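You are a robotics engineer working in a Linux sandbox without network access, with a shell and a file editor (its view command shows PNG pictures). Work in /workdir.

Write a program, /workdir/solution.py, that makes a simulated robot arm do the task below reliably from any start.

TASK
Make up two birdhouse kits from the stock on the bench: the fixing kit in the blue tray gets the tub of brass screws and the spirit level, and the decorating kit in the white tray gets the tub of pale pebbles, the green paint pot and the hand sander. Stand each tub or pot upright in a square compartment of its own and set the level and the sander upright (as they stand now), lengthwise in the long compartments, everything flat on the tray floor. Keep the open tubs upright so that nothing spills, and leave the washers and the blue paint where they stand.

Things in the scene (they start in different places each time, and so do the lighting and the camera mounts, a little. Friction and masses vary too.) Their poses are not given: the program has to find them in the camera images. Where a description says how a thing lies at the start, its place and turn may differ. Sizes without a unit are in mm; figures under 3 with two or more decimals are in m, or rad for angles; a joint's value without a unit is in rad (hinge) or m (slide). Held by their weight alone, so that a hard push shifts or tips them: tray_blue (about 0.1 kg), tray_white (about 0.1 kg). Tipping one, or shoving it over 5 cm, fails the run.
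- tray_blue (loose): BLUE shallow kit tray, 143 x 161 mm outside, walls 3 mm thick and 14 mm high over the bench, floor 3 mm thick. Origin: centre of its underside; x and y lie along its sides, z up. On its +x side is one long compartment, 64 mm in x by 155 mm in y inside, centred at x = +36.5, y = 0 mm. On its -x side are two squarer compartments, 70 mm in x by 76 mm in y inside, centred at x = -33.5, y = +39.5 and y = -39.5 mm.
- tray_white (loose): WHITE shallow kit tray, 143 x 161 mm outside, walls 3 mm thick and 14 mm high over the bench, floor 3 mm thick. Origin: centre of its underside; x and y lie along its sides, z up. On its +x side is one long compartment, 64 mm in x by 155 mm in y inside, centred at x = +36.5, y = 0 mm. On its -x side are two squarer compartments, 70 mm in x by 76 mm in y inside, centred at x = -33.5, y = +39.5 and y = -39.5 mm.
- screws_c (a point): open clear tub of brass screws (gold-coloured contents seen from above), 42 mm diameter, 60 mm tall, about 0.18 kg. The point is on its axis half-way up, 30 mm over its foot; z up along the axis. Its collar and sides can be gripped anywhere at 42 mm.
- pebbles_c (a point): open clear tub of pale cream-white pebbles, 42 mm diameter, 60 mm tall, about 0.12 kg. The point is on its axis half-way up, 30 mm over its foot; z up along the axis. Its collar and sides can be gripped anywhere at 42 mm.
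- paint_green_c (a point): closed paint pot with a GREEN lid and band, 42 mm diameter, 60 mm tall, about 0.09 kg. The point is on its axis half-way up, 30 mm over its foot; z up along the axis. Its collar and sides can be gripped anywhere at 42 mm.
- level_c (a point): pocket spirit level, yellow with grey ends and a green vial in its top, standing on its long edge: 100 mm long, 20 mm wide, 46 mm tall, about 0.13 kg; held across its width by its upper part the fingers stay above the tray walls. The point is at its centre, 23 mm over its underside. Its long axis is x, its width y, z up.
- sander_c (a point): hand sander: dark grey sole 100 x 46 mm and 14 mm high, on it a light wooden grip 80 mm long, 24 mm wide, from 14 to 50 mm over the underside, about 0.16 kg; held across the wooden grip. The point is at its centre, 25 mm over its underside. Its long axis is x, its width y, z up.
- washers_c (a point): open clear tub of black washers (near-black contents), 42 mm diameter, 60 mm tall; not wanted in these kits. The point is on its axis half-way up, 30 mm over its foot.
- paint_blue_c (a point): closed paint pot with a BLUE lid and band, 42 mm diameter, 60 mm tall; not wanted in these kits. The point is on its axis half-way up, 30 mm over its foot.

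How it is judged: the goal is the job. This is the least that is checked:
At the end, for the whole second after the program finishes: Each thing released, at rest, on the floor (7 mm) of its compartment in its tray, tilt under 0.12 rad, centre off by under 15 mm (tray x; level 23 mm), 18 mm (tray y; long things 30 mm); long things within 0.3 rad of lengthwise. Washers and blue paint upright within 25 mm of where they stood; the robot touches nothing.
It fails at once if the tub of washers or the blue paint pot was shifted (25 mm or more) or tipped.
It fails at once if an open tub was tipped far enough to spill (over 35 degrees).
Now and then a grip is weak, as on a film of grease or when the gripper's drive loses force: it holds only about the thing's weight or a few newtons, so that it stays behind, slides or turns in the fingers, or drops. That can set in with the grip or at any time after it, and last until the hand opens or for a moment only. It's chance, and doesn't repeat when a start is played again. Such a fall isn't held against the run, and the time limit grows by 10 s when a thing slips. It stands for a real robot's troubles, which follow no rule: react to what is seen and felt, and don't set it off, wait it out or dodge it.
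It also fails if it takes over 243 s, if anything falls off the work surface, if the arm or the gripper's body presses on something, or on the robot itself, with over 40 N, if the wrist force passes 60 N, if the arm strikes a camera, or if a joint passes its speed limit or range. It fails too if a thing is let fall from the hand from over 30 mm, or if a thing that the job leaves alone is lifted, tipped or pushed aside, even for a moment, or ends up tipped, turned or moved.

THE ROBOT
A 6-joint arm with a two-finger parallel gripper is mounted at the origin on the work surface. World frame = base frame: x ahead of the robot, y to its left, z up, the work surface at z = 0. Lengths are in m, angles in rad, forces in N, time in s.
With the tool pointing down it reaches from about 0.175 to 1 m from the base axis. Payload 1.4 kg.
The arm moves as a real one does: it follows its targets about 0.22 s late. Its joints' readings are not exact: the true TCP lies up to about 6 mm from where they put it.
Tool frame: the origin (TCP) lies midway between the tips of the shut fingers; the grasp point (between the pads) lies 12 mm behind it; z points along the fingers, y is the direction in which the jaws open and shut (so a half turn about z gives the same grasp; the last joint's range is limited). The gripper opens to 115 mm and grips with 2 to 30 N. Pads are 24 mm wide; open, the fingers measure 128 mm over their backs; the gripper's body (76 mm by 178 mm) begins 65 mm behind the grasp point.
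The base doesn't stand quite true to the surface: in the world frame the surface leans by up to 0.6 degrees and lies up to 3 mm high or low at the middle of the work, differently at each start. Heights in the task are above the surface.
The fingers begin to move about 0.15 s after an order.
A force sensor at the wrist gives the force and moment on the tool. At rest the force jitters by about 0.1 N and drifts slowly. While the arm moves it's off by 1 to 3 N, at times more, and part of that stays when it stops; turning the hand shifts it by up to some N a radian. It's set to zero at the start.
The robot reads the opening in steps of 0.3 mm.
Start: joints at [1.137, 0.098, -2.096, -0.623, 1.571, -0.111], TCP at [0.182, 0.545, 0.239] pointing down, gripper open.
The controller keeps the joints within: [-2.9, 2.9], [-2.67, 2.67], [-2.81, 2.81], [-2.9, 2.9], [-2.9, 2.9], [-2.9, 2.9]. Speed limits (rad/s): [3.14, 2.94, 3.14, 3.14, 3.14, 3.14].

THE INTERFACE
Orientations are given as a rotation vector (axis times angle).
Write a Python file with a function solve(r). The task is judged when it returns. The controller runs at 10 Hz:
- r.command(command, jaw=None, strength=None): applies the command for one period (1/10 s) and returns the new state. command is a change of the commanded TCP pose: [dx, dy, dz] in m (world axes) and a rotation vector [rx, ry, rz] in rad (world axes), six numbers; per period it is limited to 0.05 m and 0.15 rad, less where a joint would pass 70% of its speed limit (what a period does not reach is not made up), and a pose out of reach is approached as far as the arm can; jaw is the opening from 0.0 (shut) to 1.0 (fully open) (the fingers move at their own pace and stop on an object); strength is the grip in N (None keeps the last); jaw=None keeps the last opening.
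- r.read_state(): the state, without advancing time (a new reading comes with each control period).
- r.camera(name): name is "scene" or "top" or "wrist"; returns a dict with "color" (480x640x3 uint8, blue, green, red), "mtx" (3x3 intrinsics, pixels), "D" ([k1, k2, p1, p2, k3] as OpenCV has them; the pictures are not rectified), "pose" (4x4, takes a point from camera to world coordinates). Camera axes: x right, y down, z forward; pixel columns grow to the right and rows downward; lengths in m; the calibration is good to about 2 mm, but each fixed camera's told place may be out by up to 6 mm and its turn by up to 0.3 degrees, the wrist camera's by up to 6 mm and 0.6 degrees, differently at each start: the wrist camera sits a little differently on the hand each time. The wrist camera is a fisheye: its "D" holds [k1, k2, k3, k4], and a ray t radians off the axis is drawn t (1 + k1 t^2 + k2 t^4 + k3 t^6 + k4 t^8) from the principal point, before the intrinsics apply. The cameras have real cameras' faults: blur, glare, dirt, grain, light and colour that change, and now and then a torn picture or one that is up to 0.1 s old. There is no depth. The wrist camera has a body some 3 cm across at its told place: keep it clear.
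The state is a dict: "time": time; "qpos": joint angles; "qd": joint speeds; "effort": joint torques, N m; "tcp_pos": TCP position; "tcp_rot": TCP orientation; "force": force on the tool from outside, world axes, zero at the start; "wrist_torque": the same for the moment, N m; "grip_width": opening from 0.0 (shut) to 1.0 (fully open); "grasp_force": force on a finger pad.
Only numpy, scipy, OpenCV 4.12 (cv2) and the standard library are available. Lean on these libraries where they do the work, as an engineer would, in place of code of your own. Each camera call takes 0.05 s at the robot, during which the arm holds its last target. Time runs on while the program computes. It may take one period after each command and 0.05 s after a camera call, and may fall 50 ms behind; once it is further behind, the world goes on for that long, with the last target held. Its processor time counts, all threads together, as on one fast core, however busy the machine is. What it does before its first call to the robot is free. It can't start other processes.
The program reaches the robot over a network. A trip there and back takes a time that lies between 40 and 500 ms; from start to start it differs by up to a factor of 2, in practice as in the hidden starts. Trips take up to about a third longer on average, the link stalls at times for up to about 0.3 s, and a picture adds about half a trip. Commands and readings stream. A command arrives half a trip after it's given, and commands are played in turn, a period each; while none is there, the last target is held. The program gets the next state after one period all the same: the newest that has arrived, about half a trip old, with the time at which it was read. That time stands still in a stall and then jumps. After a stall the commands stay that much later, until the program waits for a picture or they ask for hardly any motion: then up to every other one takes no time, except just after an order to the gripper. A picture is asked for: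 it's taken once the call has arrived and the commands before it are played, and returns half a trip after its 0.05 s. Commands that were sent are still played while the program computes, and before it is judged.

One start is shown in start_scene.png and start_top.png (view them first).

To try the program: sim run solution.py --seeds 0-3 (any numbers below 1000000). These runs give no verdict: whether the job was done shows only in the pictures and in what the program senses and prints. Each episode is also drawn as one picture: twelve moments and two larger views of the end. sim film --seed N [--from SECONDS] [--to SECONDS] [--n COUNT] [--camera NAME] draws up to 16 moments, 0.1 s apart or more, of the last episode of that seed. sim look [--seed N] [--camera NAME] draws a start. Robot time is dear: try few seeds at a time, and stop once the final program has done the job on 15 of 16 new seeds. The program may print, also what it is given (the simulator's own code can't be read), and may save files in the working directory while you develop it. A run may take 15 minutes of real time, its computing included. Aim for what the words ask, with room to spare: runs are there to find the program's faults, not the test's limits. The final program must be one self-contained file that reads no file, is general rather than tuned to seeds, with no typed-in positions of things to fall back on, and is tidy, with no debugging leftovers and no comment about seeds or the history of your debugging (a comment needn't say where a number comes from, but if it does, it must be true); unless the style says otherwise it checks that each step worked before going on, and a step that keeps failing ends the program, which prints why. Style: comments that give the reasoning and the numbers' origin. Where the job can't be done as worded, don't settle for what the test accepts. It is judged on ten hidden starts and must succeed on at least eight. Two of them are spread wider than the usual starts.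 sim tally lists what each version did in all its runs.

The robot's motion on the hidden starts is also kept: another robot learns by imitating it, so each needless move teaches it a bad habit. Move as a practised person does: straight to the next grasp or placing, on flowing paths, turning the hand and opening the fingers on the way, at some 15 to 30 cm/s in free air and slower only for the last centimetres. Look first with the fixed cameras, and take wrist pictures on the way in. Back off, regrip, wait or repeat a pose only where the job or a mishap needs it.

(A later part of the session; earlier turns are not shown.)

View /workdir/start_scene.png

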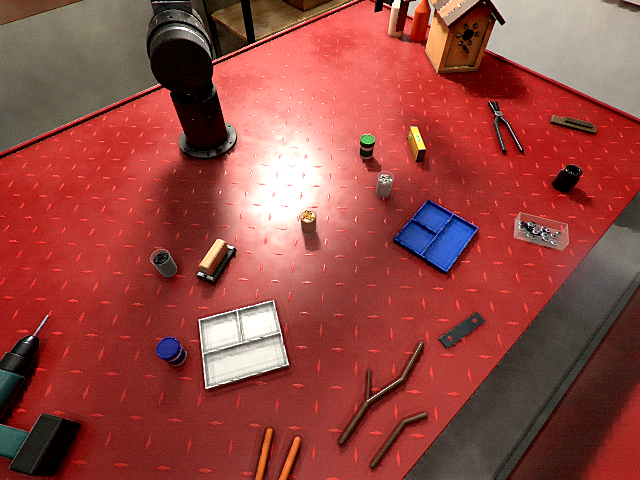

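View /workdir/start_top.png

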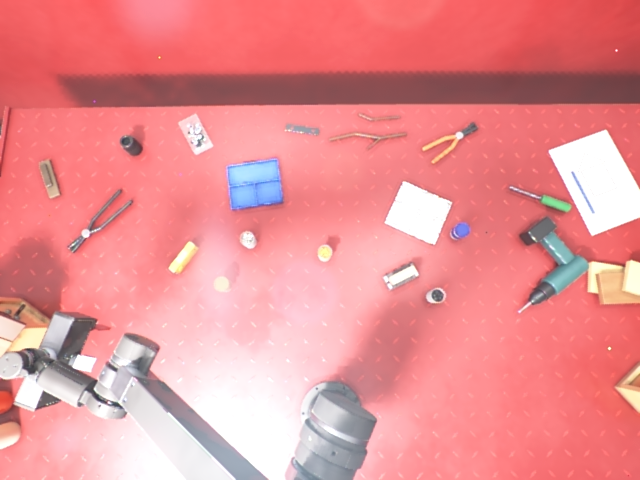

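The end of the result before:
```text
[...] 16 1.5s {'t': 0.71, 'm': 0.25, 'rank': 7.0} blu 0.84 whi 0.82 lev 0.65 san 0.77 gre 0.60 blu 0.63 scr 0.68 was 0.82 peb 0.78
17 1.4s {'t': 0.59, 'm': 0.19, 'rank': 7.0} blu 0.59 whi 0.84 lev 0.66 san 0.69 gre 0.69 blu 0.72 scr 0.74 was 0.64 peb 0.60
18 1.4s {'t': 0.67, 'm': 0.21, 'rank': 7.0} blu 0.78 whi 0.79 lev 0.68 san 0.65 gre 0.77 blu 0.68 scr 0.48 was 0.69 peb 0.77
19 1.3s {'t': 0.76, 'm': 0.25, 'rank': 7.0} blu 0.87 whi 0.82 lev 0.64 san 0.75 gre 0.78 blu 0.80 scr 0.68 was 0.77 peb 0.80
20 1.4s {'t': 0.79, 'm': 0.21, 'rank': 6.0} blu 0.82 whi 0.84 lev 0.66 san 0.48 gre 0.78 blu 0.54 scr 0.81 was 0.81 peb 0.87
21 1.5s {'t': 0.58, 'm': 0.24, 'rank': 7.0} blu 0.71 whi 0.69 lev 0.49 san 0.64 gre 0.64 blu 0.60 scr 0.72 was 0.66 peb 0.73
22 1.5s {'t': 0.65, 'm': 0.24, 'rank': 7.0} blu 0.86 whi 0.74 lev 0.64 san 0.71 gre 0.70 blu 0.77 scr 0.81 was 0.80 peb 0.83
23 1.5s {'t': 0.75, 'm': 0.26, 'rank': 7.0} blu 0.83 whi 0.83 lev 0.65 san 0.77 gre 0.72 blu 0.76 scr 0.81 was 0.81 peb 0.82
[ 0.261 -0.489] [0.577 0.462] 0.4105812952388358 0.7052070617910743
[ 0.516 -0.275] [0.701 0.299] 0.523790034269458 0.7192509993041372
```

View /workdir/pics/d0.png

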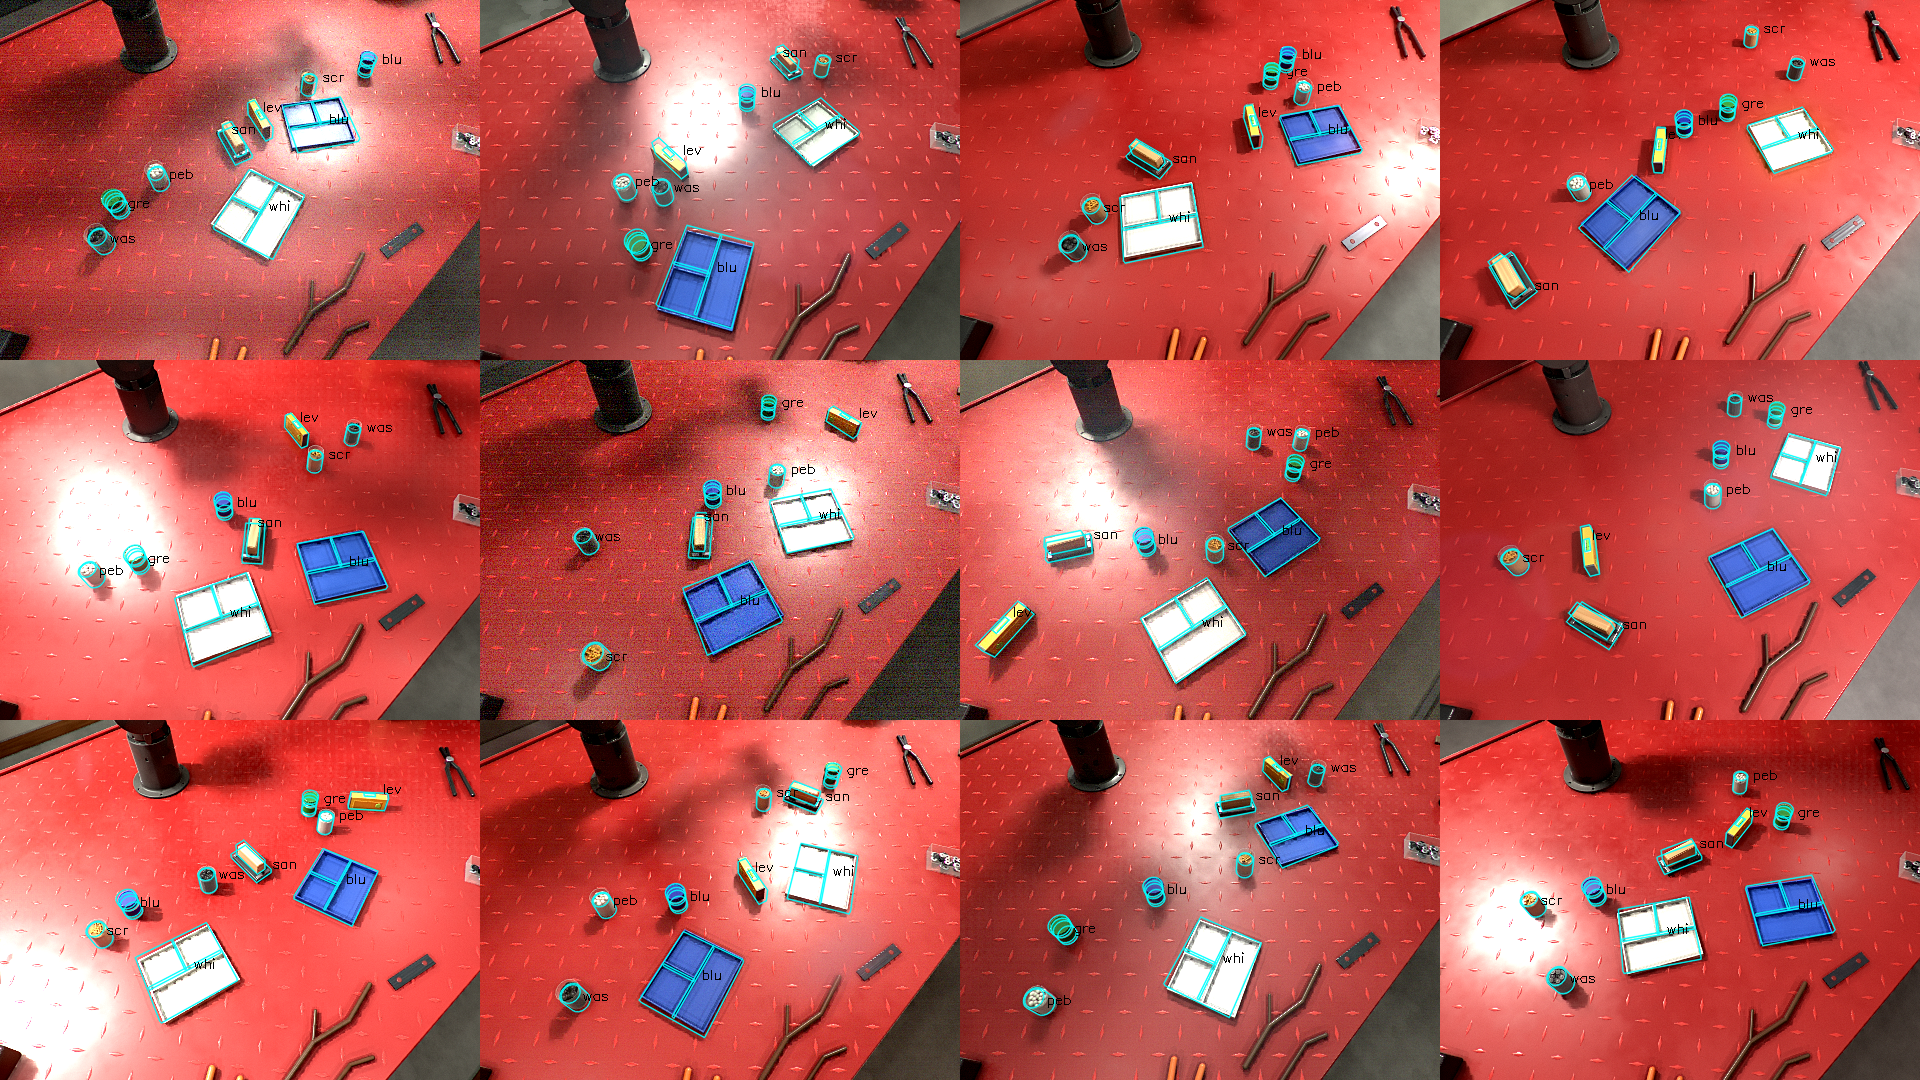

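```bash
cd /workdir; cat > rec.py <<'E'

import pickle as _pk, time as _tm, traceback as _tb
_solve = solve
class _Rec:
    def __init__(s, r): s.r=r; s.log=[]; s.jaw=1.0
    def read_state(s): return s.r.read_state()
    def command(s, c, jaw=None, strength=None):
        st=s.r.command(c, jaw=jaw, strength=strength); s.log.append(('cmd',np.array(c),jaw,strength,st)); return st
    def camera(s, n):
        c=s.r.camera(n); s.log.append(('cam',n,c,s.r.read_state())); return c
def note(*a): _R.log.append(('note',)+a)
def solve(r):
    global _R
    _R=_Rec(r)
    try: _solve(_R)
    except Exception: print(_tb.format_exc())
    name='data/r_%d_%d.pkl'%(_tm.time()*1000,os.getpid())
    _pk.dump(_R.log,open(name,'wb')); print(name)
E
cat > go.sh <<'E'
#!/bin/bash
# go.sh program seeds
cat $1 rec.py > dev.py
sim run dev.py --seeds $2 > last.log; cat last.log | grep -v data/r_
awk '/^seed/{s=$2;sub(":","",s)} /data\/r_/{print "mv",$1,"data/run" s ".pkl"}' last.log | sh
E
chmod +x go.sh
cat vis.py > proto.py; cat >> proto.py <<'E'
def ease(n):
    t=np.arange(1,n+1)/n; return t**3*(10-15*t+6*t*t)
def solve(r):
    s=r.read_state()
    P=[Picture(r.camera(c)) for c in ('scene','top')]
    f=survey(P,{}); note('survey',f)
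    R=Rotation.from_rotvec(s['tcp_rot']).as_matrix()
    cur=np.array([*s['tcp_pos'],np.arctan2(R[1,0],R[0,0])])
    def step(p,**k):
        nonlocal cur
        d=p-cur; cur=p.copy(); return r.command([*d[:3],0,0,d[3]],**k)
    def move(p,v=.2,**k):
        a=cur.copy(); p=np.array(p,float)
        n=int(max(np.linalg.norm((p-a)[:3])/v,abs(p-a)[3]/.7)*10)+4
        for e in ease(n): s=step(a+(p-a)*e,**k)
        return s
    def wait(n,**k):
        for _ in range(n): s=step(cur,**k)
        return s
    near=lambda a,b:b+(a-b+np.pi/2)%np.pi-np.pi/2
    for name,tr,slot,w in [('sander','white tray',(.0365,0),.024),('level','blue tray',(.0365,0),.02),('screws','blue tray',(-.0335,.0395),.042),('pebbles','white tray',(-.0335,.0395),.042),('green paint','white tray',(-.0335,-.0395),.042)]:
        _,xy,yaw=f[name]; az=np.arctan2(xy[1],xy[0])
        yaw=near(yaw,az) if w<.03 else az
        move([*xy,.1,yaw],jaw=(w+.04)/.115); wait(3)
        note('pick',name); pic=Picture(r.camera('wrist'),True)
        t=scan([pic],xy,[(name,yaw+a) for a in (np.arange(-.24,.25,.04) if w<.03 else [0])],.02,.002)[name]
        print(name,t,xy,yaw); xy=t[1]; yaw=t[2]
        move([*xy,.08,yaw]); move([*xy,.026,yaw],.08)
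        s=wait(10,jaw=0,strength=15); print('grip',s['grip_width']*115,s['grasp_force'],s['tcp_pos']-cur[:3])
        move([*xy,.11,yaw],.12)
        _,txy,ty=f[tr]; g=carry(pose_of(*txy,0,ty),np.array([*slot,0]))[:2]
        py=near(ty+np.pi/2,yaw) if w<.03 else ty
        move([*g,.11,py]); move([*g,.06,py],.1); wait(3)
        note('place',name,tr); pic=Picture(r.camera('wrist'),True)
        t=scan([pic],txy,[(tr,ty+a) for a in np.arange(-.15,.16,.03)],.021,.003)[tr]; print(tr,t,txy,ty)
        g=carry(pose_of(*t[1],0,t[2]),np.array([*slot,0]))[:2]; py+=t[2]-ty
        s=move([*g,.04,py],.08); f0=s['force'][2]; note('down')
        while cur[2]>.018:
            s=step(cur-[0,0,.001,0])
            if s['force'][2]-f0>3: break
        s=wait(5); print('down',cur[2],s['tcp_pos'][2],s['force'])
        wait(6,jaw=(w+.025)/.115); move([*g,.1,py],.12)
    note('end'); r.camera('wrist'); r.camera('scene'); r.camera('top')
E
./go.sh proto.py 2-3
```

```text
seed 2: ran (82.18 s, 0.33 s of it while the program computed)
  peaks (forces smoothed over 0.04 s; joint_speed as a share of its limit): {'wrist_N': 24.63, 'joint_speed': 0.47}
  printed:
    sander (0.7035165429115295, array([ 0.403, -0.154]), np.float64(0.2617993877991494)) [ 0.407 -0.15 ] 0.26179938779914935
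    grip 23.835273675065164 14.996593594551086 [0.0009563  0.00041546 0.00155673]
    white tray (0.4850847125053406, array([ 0.547, -0.223]), np.float64(-0.5535987755982984)) [ 0.55  -0.223] -0.5235987755982984
    down 0.022999999999999986 0.028818219154566893 [-4.44551201  2.29898138 20.22725673]
    level (0.7693853378295898, array([0.501, 0.093]), np.float64(-0.6035987755982991)) [0.509 0.095] -0.5235987755982991
    grip 19.862728062554304 14.921058118343353 [0.00100047 0.0006824  0.00155958]
    blue tray (0.3728685975074768, array([0.626, 0.209]), np.float64(-0.49359877559829834)) [0.629 0.212] -0.5235987755982984
    down 0.023999999999999987 0.03023695442871875 [-5.09749661 -0.44130391 18.42019295]
    screws (0.7083867192268372, array([ 0.437, -0.315]), np.float64(-0.61598511950783)) [ 0.445 -0.315] -0.61598511950783
    grip 41.71172893136403 15.00320702791214 [0.00082754 0.00029509 0.00155052]
    blue tray (0.332291841506958, array([0.626, 0.212]), np.float64(-0.49359877559829834)) [0.629 0.212] -0.5235987755982984
    down 0.02799999999999999 0.03382631951285474 [-4.72864913 -1.43620367 17.52187215]
    pebbles (0.7853693962097168, array([0.512, 0.264]), np.float64(0.478913598547586)) [0.52 0.27] 0.478913598547586
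    grip 41.71172893136403 15.001157820224762 [0.00088954 0.00093577 0.00153312]
    white tray (0.5517991185188293, array([ 0.541, -0.217]), np.float64(-0.5235987755982984)) [ 0.55  -0.223] -0.5235987755982984
    down 0.021999999999999985 0.027399429848931386 [-5.93631071  2.16342227 21.54067481]
    green paint (0.7634086012840271, array([0.418, 0.245]), np.float64(0.5310022690752264)) [0.424 0.249] 0.5310022690752264
    grip 41.71172893136403 15.000909715890884 [0.00095179 0.00099841 0.00154609]
    white tray (0.39249998331069946, array([ 0.541, -0.223]), np.float64(-0.5235987755982984)) [ 0.55  -0.223] -0.5235987755982984
    down 0.020999999999999984 0.02654276191854838 [-5.82071083  3.00084777 23.68679219]
seed 3: ran (80.87 s, 0.3 s of it while the program computed)
  peaks (forces smoothed over 0.04 s; joint_speed as a share of its limit): {'wrist_N': 23.56, 'joint_speed': 0.34}
  printed:
    sander (0.7974585294723511, array([ 0.476, -0.483]), np.float64(-1.6653345369377348e-16)) [ 0.478 -0.485] -2.220446049250313e-16
    grip 24.11902693310165 14.8041070997715 [ 0.00040002 -0.00028028  0.00077353]
    white tray (0.5882577896118164, array([0.623, 0.185]), np.float64(-0.40906585039886534)) [0.623 0.182] -0.34906585039886534
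    down 0.02899999999999999 0.033373571894522724 [-1.87495743 -0.25341099 12.54926275]
    level (0.7656576633453369, array([ 0.44 , -0.082]), np.float64(-0.7853981633974483)) [ 0.442 -0.084] -0.7853981633974484
    grip 19.862728062554304 14.887697249650955 [ 0.00071821 -0.00014101  0.00082693]
    blue tray (0.30872756242752075, array([ 0.53 , -0.243]), np.float64(0.11453292519943373)) [ 0.533 -0.24 ] 0.17453292519943372
    down 0.024999999999999988 0.029456343926182866 [-4.42795799  1.55242976 17.94063015]
    screws (0.7509294152259827, array([0.305, 0.378]), np.float64(0.8886789949476951)) [0.307 0.378] 0.8886789949476951
    grip 41.71172893136403 14.990863502025604 [0.00049855 0.00064979 0.00081307]
    blue tray (0.3307579457759857, array([ 0.533, -0.234]), np.float64(0.08453292519943373)) [ 0.533 -0.24 ] 0.17453292519943372
    down 0.024999999999999988 0.02936412586559175 [-2.6159399   0.5495736  18.64643393]
    pebbles (0.836772620677948, array([ 0.401, -0.278]), np.float64(-0.6105594087611685)) [ 0.403 -0.282] -0.6105594087611685
    grip 41.71172893136403 14.996875673532486 [ 0.00061844 -0.00035273  0.00080903]
    white tray (0.6211442351341248, array([0.623, 0.182]), np.float64(-0.40906585039886534)) [0.623 0.182] -0.34906585039886534
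    down 0.02699999999999999 0.03209299689953397 [-3.4532589  -1.5577448  18.05444011]
    green paint (0.778924822807312, array([0.461, 0.127]), np.float64(0.25966115227808917)) [0.463 0.123] 0.25966115227808917
    grip 41.71172893136403 15.000548958778381 [0.00074922 0.00019027 0.00080722]
    white tray (0.38467347621917725, array([0.623, 0.182]), np.float64(-0.40906585039886534)) [0.623 0.182] -0.34906585039886534
    down 0.024999999999999988 0.03017313408464581 [-5.0886318  -1.42391064 22.41599701]
seed 2 drawn, picture: /workdir/pics/film_26_2.png
seed 3 drawn, picture: /workdir/pics/film_26_3.png
2 run
```

View /workdir/pics/film_26_2.png

```bash
cd /workdir; cat > wm.py <<'E'
import pickle,cv2,numpy as np,sys
for s in sys.argv[1:]:
    L=pickle.load(open(f'data/run{s}.pkl','rb'))
    ims=[cv2.resize(e[2]['color'][110:370,170:480],None,fx=1.55,fy=1.55,interpolation=cv2.INTER_CUBIC) for e in L if e[0]=='cam' and e[1]=='wrist']
    while len(ims)%4: ims.append(ims[0]*0)
    cv2.imwrite(f'pics/w{s}.png',np.vstack([np.hstack(ims[i:i+4]) for i in range(0,len(ims),4)]))
E
python3 wm.py 2 3; python3 - <<'E'
import pickle,numpy as np
np.set_printoptions(precision=2,suppress=True,linewidth=160)
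L=pickle.load(open('data/run2.pkl','rb'))
z=0;n=0
for e in L[:175]:
    if e[0]=='cmd':
        z+=e[1][2]; s=e[4]
        if n>=1: print('%.2f'%s['time'],'cmdz %.1f z %.1f'%(z*1e3+237.5,s['tcp_pos'][2]*1e3),e[2],'w %.1f gf %.1f'%(s['grip_width']*115,s['grasp_force']),s['force'],s['wrist_torque'])
    else:
        print(e[:2] if e[1:2]!=('survey',) else '', e[3]['time'] if e[0]=='cam' else '')
        if e[1]=='wrist': n+=1
from scipy.spatial.transform import Rotation as R
for i,e in enumerate(L):
    if e[0]=='cam' and e[1]=='wrist':
        s=e[3];T=np.eye(4);T[:3,:3]=R.from_rotvec(s['tcp_rot']).as_matrix();T[:3,3]=s['tcp_pos']
        M=np.linalg.inv(T)@e[2]['pose']; print(M[:3,3]*1e3,np.degrees(R.from_matrix(M[:3,:3]).as_rotvec()),np.degrees(T[:2,2]),s['qpos'])
E
```

View /workdir/pics/w2.png

View /workdir/pics/w3.png

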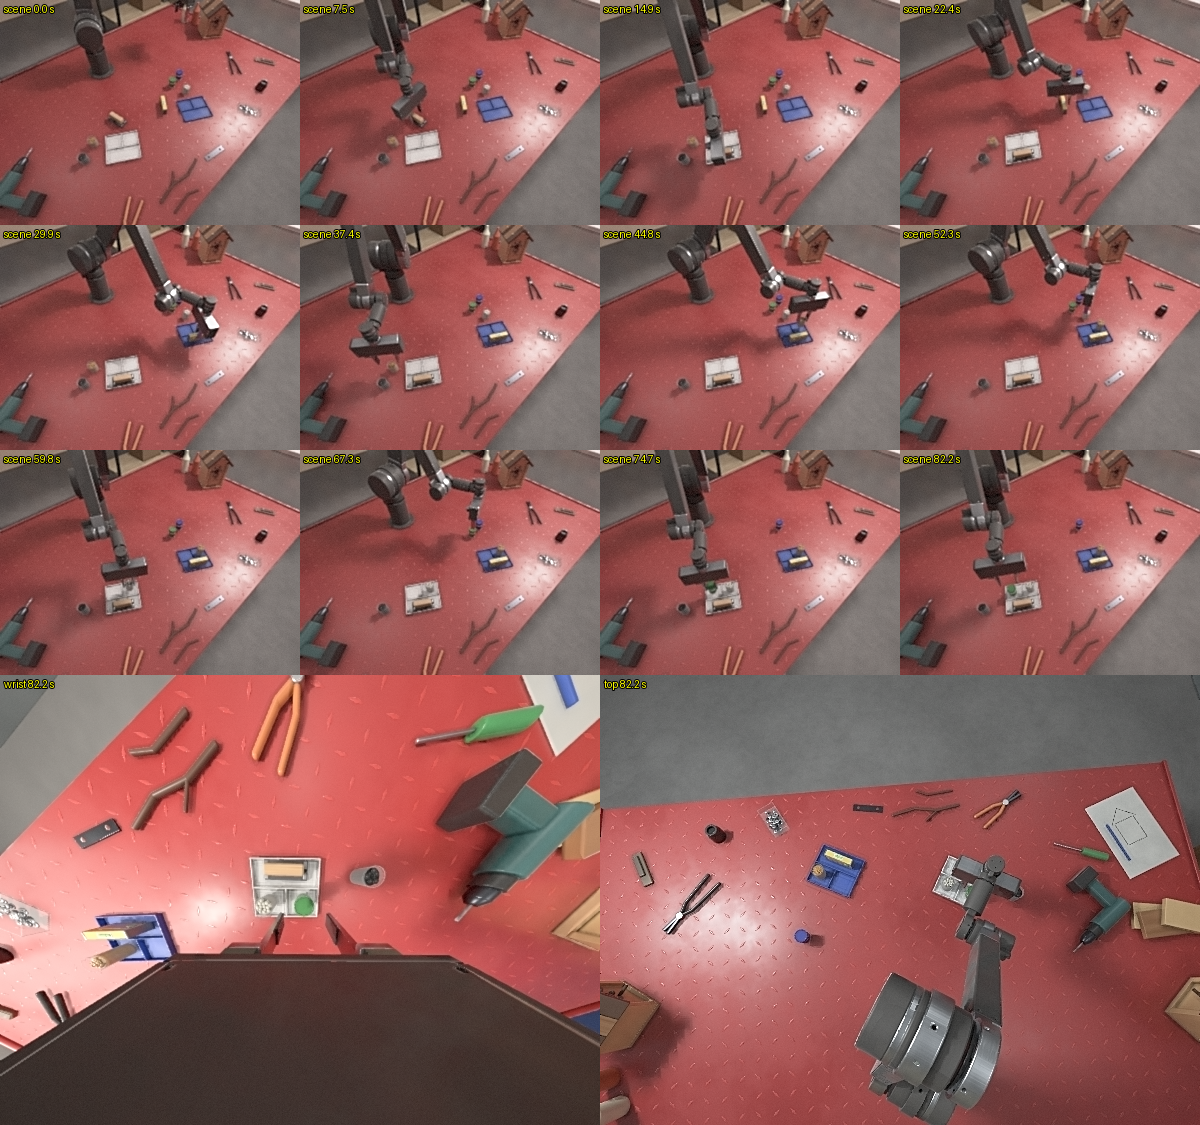

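```text
('cam', 'scene') 0.3167
('cam', 'top') 0.75
 
('note', 'pick') 
('cam', 'wrist') 5.8667
6.02 cmdz 98.7 z 100.9 None w 64.1 gf 0.0 [-0.45 -0.2   0.13] [-0.01 -0.03 -0.  ]
6.12 cmdz 93.5 z 100.9 None w 64.1 gf 0.0 [-0.49 -0.2   0.09] [ 0.   -0.01 -0.  ]
6.22 cmdz 86.2 z 100.9 None w 64.1 gf 0.0 [-0.32 -0.32  0.1 ] [-0.02 -0.01 -0.02]
6.32 cmdz 81.0 z 100.8 None w 64.1 gf 0.0 [-0.43 -0.28  0.12] [-0.01 -0.   -0.01]
6.42 cmdz 79.8 z 100.3 None w 64.1 gf 0.0 [-0.32 -0.23  0.15] [ 0.01 -0.   -0.01]
6.52 cmdz 79.4 z 97.7 None w 64.1 gf 0.0 [-0.23 -0.53  0.4 ] [ 0.   -0.02 -0.01]
6.62 cmdz 76.7 z 91.7 None w 64.1 gf 0.0 [-0.42 -0.96 -0.25] [-0.01 -0.02 -0.  ]
6.72 cmdz 71.0 z 85.2 None w 64.1 gf 0.0 [ 0.38  0.03 -0.76] [-0.01 -0.   -0.01]
6.82 cmdz 62.7 z 81.6 None w 64.1 gf 0.0 [ 0.28 -0.04  0.06] [-0.01 -0.    0.  ]
6.92 cmdz 52.8 z 80.7 None w 64.1 gf 0.0 [-0.16 -0.29  0.49] [-0.   -0.01 -0.01]
7.02 cmdz 43.0 z 79.6 None w 64.1 gf 0.0 [-0.06 -0.3   0.54] [-0.   -0.01 -0.02]
7.12 cmdz 34.6 z 75.8 None w 64.1 gf 0.0 [ 0.26 -0.17  0.55] [-0.01 -0.02 -0.  ]
7.22 cmdz 28.9 z 68.7 None w 64.1 gf 0.0 [-0.14 -0.08  0.29] [ 0.01  0.   -0.01]
7.32 cmdz 26.3 z 59.5 None w 64.1 gf 0.0 [-1.17 -0.59 -0.02] [-0.01 -0.02 -0.01]
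7.41 cmdz 25.8 z 50.4 None w 64.1 gf 0.0 [-0.43 -0.65  0.01] [ 0.   -0.    0.01]
7.52 cmdz 25.8 z 40.4 0 w 64.1 gf 0.0 [ 0.17 -0.1  -0.27] [-0.   -0.01 -0.  ]
7.62 cmdz 25.8 z 33.3 0 w 64.1 gf 0.0 [-0.1  -0.65  0.18] [ 0.   -0.01  0.  ]
7.72 cmdz 25.8 z 29.3 0 w 64.1 gf 0.0 [-0.2  -0.31 -0.5 ] [-0.02 -0.01 -0.  ]
7.82 cmdz 25.8 z 28.0 0 w 64.1 gf 0.0 [-0.35 -0.18  0.14] [ 0.   -0.    0.01]
7.92 cmdz 25.8 z 27.8 0 w 55.3 gf 0.0 [-0.53 -0.39  0.17] [-0. -0. -0.]
8.02 cmdz 25.8 z 27.8 0 w 40.3 gf 0.0 [-0.39 -0.38  0.21] [-0.01 -0.   -0.01]
8.12 cmdz 25.8 z 27.6 0 w 24.7 gf 0.0 [-0.34  0.45 -0.05] [ 0.05  0.   -0.01]
8.22 cmdz 25.8 z 27.6 0 w 23.8 gf 15.0 [-1.31 -0.04  4.3 ] [0.16 0.24 0.01]
8.32 cmdz 25.8 z 27.6 0 w 23.8 gf 15.0 [-1.52  0.18  6.02] [0.23 0.31 0.  ]
8.42 cmdz 25.8 z 27.6 0 w 23.8 gf 15.0 [-1.61  0.27  6.2 ] [0.26 0.31 0.01]
8.52 cmdz 26.4 z 27.6 None w 23.8 gf 15.0 [-1.46  0.18  6.17] [ 0.25  0.31 -0.  ]
8.62 cmdz 29.6 z 27.6 None w 23.8 gf 15.0 [-1.65  0.16  6.17] [0.24 0.33 0.01]
8.72 cmdz 36.6 z 27.6 None w 23.8 gf 15.0 [-1.51  0.26  6.21] [0.24 0.32 0.01]
8.82 cmdz 47.4 z 27.6 None w 23.8 gf 15.0 [-1.38  0.24  6.18] [0.24 0.32 0.02]
8.92 cmdz 60.7 z 27.6 None w 23.8 gf 15.0 [ 0.34 -0.62  1.7 ] [ 0.02 -0.09 -0.02]
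9.02 cmdz 74.9 z 28.4 None w 23.8 gf 14.9 [-0.67 -0.31 -1.87] [ 0.   -0.01 -0.01]
9.12 cmdz 88.3 z 33.4 None w 23.8 gf 14.9 [-0.2  -0.34 -1.56] [ 0.   -0.01 -0.  ]
9.22 cmdz 99.0 z 42.3 None w 23.8 gf 14.9 [ 0.14 -0.15 -2.74] [ 0.    0.01 -0.01]
9.32 cmdz 106.0 z 53.9 None w 23.8 gf 14.9 [-0.31 -0.51 -1.71] [ 0.01 -0.01  0.  ]
9.42 cmdz 109.3 z 67.1 None w 23.8 gf 14.9 [-0.54 -0.11 -1.36] [ 0.01 -0.01 -0.  ]
9.52 cmdz 109.8 z 80.3 None w 23.8 gf 14.9 [-0.6  -0.8  -1.79] [ 0.01 -0.01 -0.01]
9.62 cmdz 109.8 z 92.2 None w 23.8 gf 14.9 [-0.43 -0.53 -1.73] [ 0.   -0.01  0.  ]
9.72 cmdz 109.8 z 101.7 None w 23.8 gf 14.9 [ 0.39 -0.58 -0.86] [-0.    0.01 -0.  ]
9.82 cmdz 109.8 z 107.4 None w 23.8 gf 14.9 [-0.44 -0.48 -1.8 ] [-0.01 -0.01 -0.02]
9.92 cmdz 109.8 z 109.3 None w 23.8 gf 14.9 [-0.32 -0.59 -1.48] [ 0.   -0.02 -0.01]
10.02 cmdz 109.8 z 109.5 None w 23.8 gf 14.9 [-0.62 -0.11 -1.78] [ 0.02  0.02 -0.01]
10.12 cmdz 109.8 z 110.2 None w 23.8 gf 14.9 [-0.48 -0.44 -1.84] [ 0.01  0.02 -0.  ]
10.22 cmdz 109.8 z 110.8 None w 23.8 gf 14.9 [-0.72 -0.29 -1.24] [ 0.01  0.03 -0.  ]
10.31 cmdz 109.8 z 111.0 None w 23.8 gf 14.9 [-0.29 -0.36 -1.73] [ 0.02  0.03 -0.01]
10.42 cmdz 109.8 z 110.9 None w 23.8 gf 14.9 [-1.3  -0.21 -1.09] [ 0.02  0.03 -0.01]
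10.52 cmdz 109.8 z 110.9 None w 23.8 gf 14.9 [ 0.02  0.45 -1.78] [ 0.01  0.02 -0.01]
10.62 cmdz 109.8 z 110.9 None w 23.8 gf 14.9 [ 0.19  0.17 -1.96] [0.   0.01 0.01]
10.72 cmdz 109.8 z 110.8 None w 23.8 gf 14.9 [ 0.09  0.9  -1.25] [-0.01  0.01 -0.01]
10.82 cmdz 109.8 z 110.6 None w 23.8 gf 14.9 [ 0.03 -0.87 -0.87] [-0.   -0.01  0.  ]
10.92 cmdz 109.8 z 110.5 None w 23.8 gf 14.9 [-0.2  -0.26 -0.35] [-0.   -0.02 -0.01]
11.02 cmdz 109.8 z 110.2 None w 23.8 gf 14.9 [-0.16 -0.1  -1.18] [-0.01 -0.05  0.  ]
11.11 cmdz 109.2 z 110.0 None w 23.8 gf 14.9 [-0.99  0.01 -1.  ] [-0.03 -0.04 -0.  ]
11.22 cmdz 106.0 z 109.8 None w 23.8 gf 14.9 [ 0.23  0.01 -0.9 ] [-0.01 -0.04  0.01]
11.32 cmdz 99.3 z 109.7 None w 23.8 gf 14.9 [-0.12 -0.24 -1.31] [-0.01 -0.02 -0.  ]
11.42 cmdz 90.0 z 109.9 None w 23.8 gf 14.9 [ 0.36 -0.01 -1.34] [ 0.   -0.01 -0.  ]
11.52 cmdz 79.7 z 110.0 None w 23.8 gf 14.9 [ 0.13 -0.21 -1.43] [ 0.01 -0.01 -0.  ]
11.61 cmdz 70.3 z 108.6 None w 23.8 gf 14.9 [-0.25  0.19 -1.28] [-0.   -0.01 -0.  ]
11.72 cmdz 63.6 z 104.0 None w 23.8 gf 14.9 [ 0.26  0.23 -0.75] [ 0.01 -0.   -0.  ]
11.82 cmdz 60.4 z 96.6 None w 23.8 gf 14.9 [ 0.21 -0.44 -0.66] [-0.01 -0.   -0.01]
11.92 cmdz 59.8 z 87.0 None w 23.8 gf 14.9 [ 0.02  0.13 -0.99] [-0.    0.    0.01]
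12.02 cmdz 59.8 z 77.0 None w 23.8 gf 14.9 [-0.22 -0.07 -1.71] [ 0.01 -0.    0.01]
12.11 cmdz 59.8 z 69.6 None w 23.8 gf 14.9 [-0.12  0.04 -2.  ] [ 0.   -0.01  0.01]
12.22 cmdz 59.8 z 64.2 None w 23.8 gf 14.9 [ 0.46 -0.29 -1.46] [ 0.01 -0.   -0.01]
('note', 'place') 
('cam', 'wrist') 12.65
12.76 cmdz 59.1 z 61.2 None w 23.8 gf 14.9 [-0.07 -0.33 -1.17] [ 0.01 -0.   -0.  ]
12.86 cmdz 55.6 z 61.1 None w 23.8 gf 14.9 [ 0.  -0.2 -1.4] [ 0.   -0.   -0.01]
12.96 cmdz 49.8 z 61.0 None w 23.8 gf 14.9 [ 0.31 -0.21 -1.37] [ 0.01 -0.01 -0.01]
13.06 cmdz 44.0 z 60.9 None w 23.8 gf 14.9 [ 0.05 -0.23 -1.29] [-0.   -0.01  0.  ]
13.15 cmdz 40.5 z 60.5 None w 23.8 gf 14.9 [ 0.21 -0.16 -1.08] [ 0. -0. -0.]
13.26 cmdz 39.8 z 58.4 None w 23.8 gf 14.9 [ 0.06  0.59 -0.9 ] [ 0.   -0.01  0.  ]
('note', 'down') 
13.36 cmdz 38.8 z 54.0 None w 23.8 gf 14.9 [ 0.18 -0.02 -1.44] [ 0.01 -0.01 -0.  ]
13.46 cmdz 37.8 z 48.4 None w 23.8 gf 14.9 [ 0.06 -0.36 -1.14] [-0.   -0.01 -0.  ]
13.56 cmdz 36.8 z 43.7 None w 23.8 gf 14.9 [-0.04 -0.09 -1.56] [ 0.01 -0.    0.  ]
13.66 cmdz 35.8 z 41.4 None w 23.8 gf 14.9 [ 0.15 -0.02 -1.42] [0.   0.02 0.  ]
13.76 cmdz 34.8 z 40.7 None w 23.8 gf 14.9 [ 0.17 -0.29 -1.49] [-0. -0. -0.]
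13.86 cmdz 33.8 z 40.0 None w 23.8 gf 14.9 [ 0.17 -0.38 -1.6 ] [ 0.01 -0.01 -0.01]
13.96 cmdz 32.8 z 38.9 None w 23.8 gf 14.9 [ 0.14  0.24 -1.24] [ 0.01  0.   -0.  ]
14.06 cmdz 31.8 z 37.6 None w 23.8 gf 14.9 [ 0.06 -0.32 -1.27] [ 0.01  0.   -0.02]
14.16 cmdz 30.8 z 36.5 None w 23.8 gf 14.9 [ 0.3  -0.11 -1.08] [ 0.01 -0.   -0.  ]
14.26 cmdz 29.8 z 35.3 None w 23.8 gf 14.9 [ 0.04 -0.05 -1.3 ] [ 0.01  0.   -0.01]
14.36 cmdz 28.8 z 34.3 None w 23.8 gf 14.9 [-0.04 -0.2  -1.21] [ 0. -0.  0.]
14.46 cmdz 27.8 z 33.3 None w 23.8 gf 14.9 [-0.05  0.14 -1.26] [0.01 0.01 0.  ]
14.56 cmdz 26.8 z 32.4 None w 23.8 gf 14.9 [ 0.05 -0.12 -1.52] [-0.   -0.01 -0.  ]
14.66 cmdz 25.8 z 31.5 None w 23.8 gf 14.9 [ 0.22  0.3  -1.14] [ 0.   -0.01  0.01]
14.76 cmdz 24.8 z 30.5 None w 23.8 gf 14.9 [-0.04 -0.17 -1.39] [ 0.01 -0.   -0.  ]
14.86 cmdz 23.8 z 29.5 None w 23.8 gf 14.9 [-0.16  0.08 -1.41] [ 0.01 -0.02 -0.01]
14.96 cmdz 22.8 z 29.0 None w 23.8 gf 15.0 [-0.92 -0.25  2.14] [0.13 0.08 0.02]
15.06 cmdz 22.8 z 29.0 None w 23.8 gf 15.0 [-1.92  0.7   8.37] [0.35 0.4  0.02]
15.16 cmdz 22.8 z 29.0 None w 23.8 gf 15.1 [-2.8   1.44 12.48] [ 0.47  0.66 -0.  ]
15.26 cmdz 22.8 z 28.9 None w 24.1 gf 15.1 [-3.69  1.81 16.29] [0.54 0.83 0.02]
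15.36 cmdz 22.8 z 28.9 None w 24.1 gf 15.2 [-5.17  2.68 20.66] [0.65 1.12 0.02]
15.46 cmdz 22.8 z 28.8 None w 24.1 gf 15.2 [-4.45  2.3  20.23] [0.59 0.98 0.02]
15.56 cmdz 22.8 z 28.8 0.4260869565217391 w 24.1 gf 15.2 [-4.83  2.22 20.68] [0.6  1.03 0.03]
15.66 cmdz 22.8 z 28.8 0.4260869565217391 w 24.1 gf 15.2 [-4.66  2.22 20.74] [0.6  1.03 0.02]
15.76 cmdz 22.8 z 28.8 0.4260869565217391 w 24.1 gf 15.2 [-4.63  2.38 20.95] [0.59 1.04 0.01]
15.86 cmdz 22.8 z 28.8 0.4260869565217391 w 24.1 gf 15.2 [-4.83  2.33 20.97] [0.62 1.05 0.02]
15.96 cmdz 22.8 z 26.0 0.4260869565217391 w 32.6 gf 0.0 [ 0.24  0.24 -0.16] [0.02 0.02 0.  ]
16.06 cmdz 22.8 z 24.1 0.4260869565217391 w 45.7 gf 0.0 [0.01 0.02 0.28] [-0.01 -0.01  0.  ]
16.16 cmdz 23.5 z 23.7 None w 48.5 gf 0.0 [-0.16 -0.01  0.16] [-0.01  0.01 -0.01]
16.25 cmdz 27.3 z 23.6 None w 48.8 gf 0.0 [-0.08 -0.09  0.15] [ 0.01 -0.    0.  ]
16.36 cmdz 35.4 z 23.5 None w 49.1 gf 0.0 [-0.03 -0.09  0.16] [-0.    0.01 -0.  ]
16.46 cmdz 47.3 z 23.4 None w 49.1 gf 0.0 [-0.2  -0.05 -0.06] [-0.   -0.01  0.01]
16.56 cmdz 61.3 z 23.3 None w 49.1 gf 0.0 [ 0.08 -0.28  0.  ] [-0.01  0.    0.  ]
16.66 cmdz 75.4 z 25.2 None w 49.1 gf 0.0 [ 0.26 -0.06 -0.57] [ 0. -0. -0.]
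16.75 cmdz 87.3 z 30.7 None w 49.1 gf 0.0 [-0.48 -0.37  0.01] [-0.  0. -0.]
16.86 cmdz 95.4 z 41.7 None w 49.1 gf 0.0 [-0.15 -0.51 -0.07] [ 0.  0. -0.]
16.96 cmdz 99.2 z 54.6 None w 49.1 gf 0.0 [ 0.25  0.32 -0.18] [ 0. -0.  0.]
17.06 cmdz 99.8 z 68.4 None w 49.1 gf 0.0 [0.58 0.34 0.35] [ 0.   -0.   -0.01]
17.16 cmdz 99.8 z 80.8 0.5217391304347826 w 49.1 gf 0.0 [-0.94 -0.2   0.69] [0.01 0.01 0.01]
17.26 cmdz 99.8 z 90.2 0.5217391304347826 w 49.1 gf 0.0 [0.04 0.22 0.31] [-0.01  0.   -0.  ]
17.35 cmdz 99.8 z 95.8 0.5217391304347826 w 49.1 gf 0.0 [-0.03  0.61  0.17] [ 0.    0.   -0.01]
17.46 cmdz 99.8 z 98.7 0.5217391304347826 w 49.1 gf 0.0 [ 0.01 -0.22 -0.28] [ 0.01 -0.   -0.02]
17.55 cmdz 99.8 z 99.3 0.5217391304347826 w 56.2 gf 0.0 [-0.04 -0.02 -0.15] [-0.    0.01  0.  ]
17.66 cmdz 99.8 z 99.9 0.5217391304347826 w 59.6 gf 0.0 [-0.18 -0.46 -0.12] [-0.01  0.   -0.  ]
17.76 cmdz 99.8 z 100.2 0.5217391304347826 w 59.9 gf 0.0 [-0.01 -0.58 -0.45] [-0.02 -0.01  0.01]
17.86 cmdz 99.8 z 100.2 0.5217391304347826 w 59.9 gf 0.0 [-0.32 -0.06  0.47] [-0.01 -0.    0.01]
17.96 cmdz 99.8 z 100.4 0.5217391304347826 w 59.9 gf 0.0 [-0.25 -0.63 -0.19] [-0.01 -0.01  0.  ]
18.05 cmdz 99.8 z 100.5 0.5217391304347826 w 59.9 gf 0.0 [ 0.33 -0.8   0.68] [-0.01 -0.01  0.01]
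18.16 cmdz 99.8 z 100.5 0.5217391304347826 w 59.9 gf 0.0 [ 0.73 -0.85 -0.08] [-0.02 -0.01 -0.02]
18.26 cmdz 99.8 z 100.5 0.5217391304347826 w 59.9 gf 0.0 [ 0.76 -0.32  0.67] [-0.02 -0.01 -0.01]
18.36 cmdz 99.8 z 100.5 0.5217391304347826 w 59.9 gf 0.0 [ 0.28 -0.89  0.42] [-0.02 -0.01  0.  ]
18.46 cmdz 99.8 z 100.6 0.5217391304347826 w 59.9 gf 0.0 [0.37 0.25 0.35] [-0.01 -0.   -0.01]
18.56 cmdz 99.8 z 100.6 0.5217391304347826 w 59.9 gf 0.0 [-0.03  0.43 -0.43] [-0.02 -0.01 -0.01]
18.66 cmdz 99.8 z 100.6 0.5217391304347826 w 59.9 gf 0.0 [-0.18 -0.81  0.4 ] [0.   0.01 0.  ]
[  67.96   -6.47 -148.64] [-11.27 -11.32  89.47] [ 0.01 -0.01] [-0.5   0.13 -2.53 -1.1   1.57 -0.76]
[  67.96   -6.23 -148.88] [-11.27 -11.34  89.48] [ 0.05 -0.02] [-0.49  0.54 -2.04 -1.01  1.57 -1.54]
[  68.13   -6.1  -148.51] [-11.28 -11.33  89.43] [ 0. -0.] [ 0.06  0.28 -2.33 -1.04  1.57  0.59]
[  67.97   -6.22 -148.91] [-11.27 -11.33  89.48] [0.05 0.01] [ 0.19  0.62 -1.88 -0.93  1.57  2.29]
[  67.82   -6.51 -148.56] [-11.27 -11.34  89.53] [ 0.01 -0.01] [-0.73  0.32 -2.26 -1.01  1.57 -0.12]
[  67.98   -6.22 -148.92] [-11.27 -11.33  89.49] [0.05 0.01] [ 0.31  0.6  -1.92 -0.95  1.57  0.83]
[  68.34   -5.79 -148.56] [-11.26 -11.37  89.7 ] [-0.01 -0.  ] [ 0.37  0.39 -2.15 -0.97  1.57 -0.11]
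[  67.96   -6.23 -148.88] [-11.28 -11.34  89.48] [ 0.06 -0.03] [-0.42  0.46 -2.21 -1.09  1.57  0.1 ]
[  67.83   -5.8  -148.54] [-11.27 -11.34  89.54] [0.01 0.  ] [ 0.4   0.24 -2.39 -1.06  1.57 -0.13]
[  67.97   -6.22 -148.9 ] [-11.28 -11.34  89.49] [ 0.06 -0.04] [-0.56  0.44 -2.24 -1.11  1.57 -0.04]
[  67.88   -6.24 -144.07] [-11.15 -11.2   89.5 ] [ 0.04 -0.02] [-0.57  0.33 -2.25 -1.01  1.57 -0.05]
```

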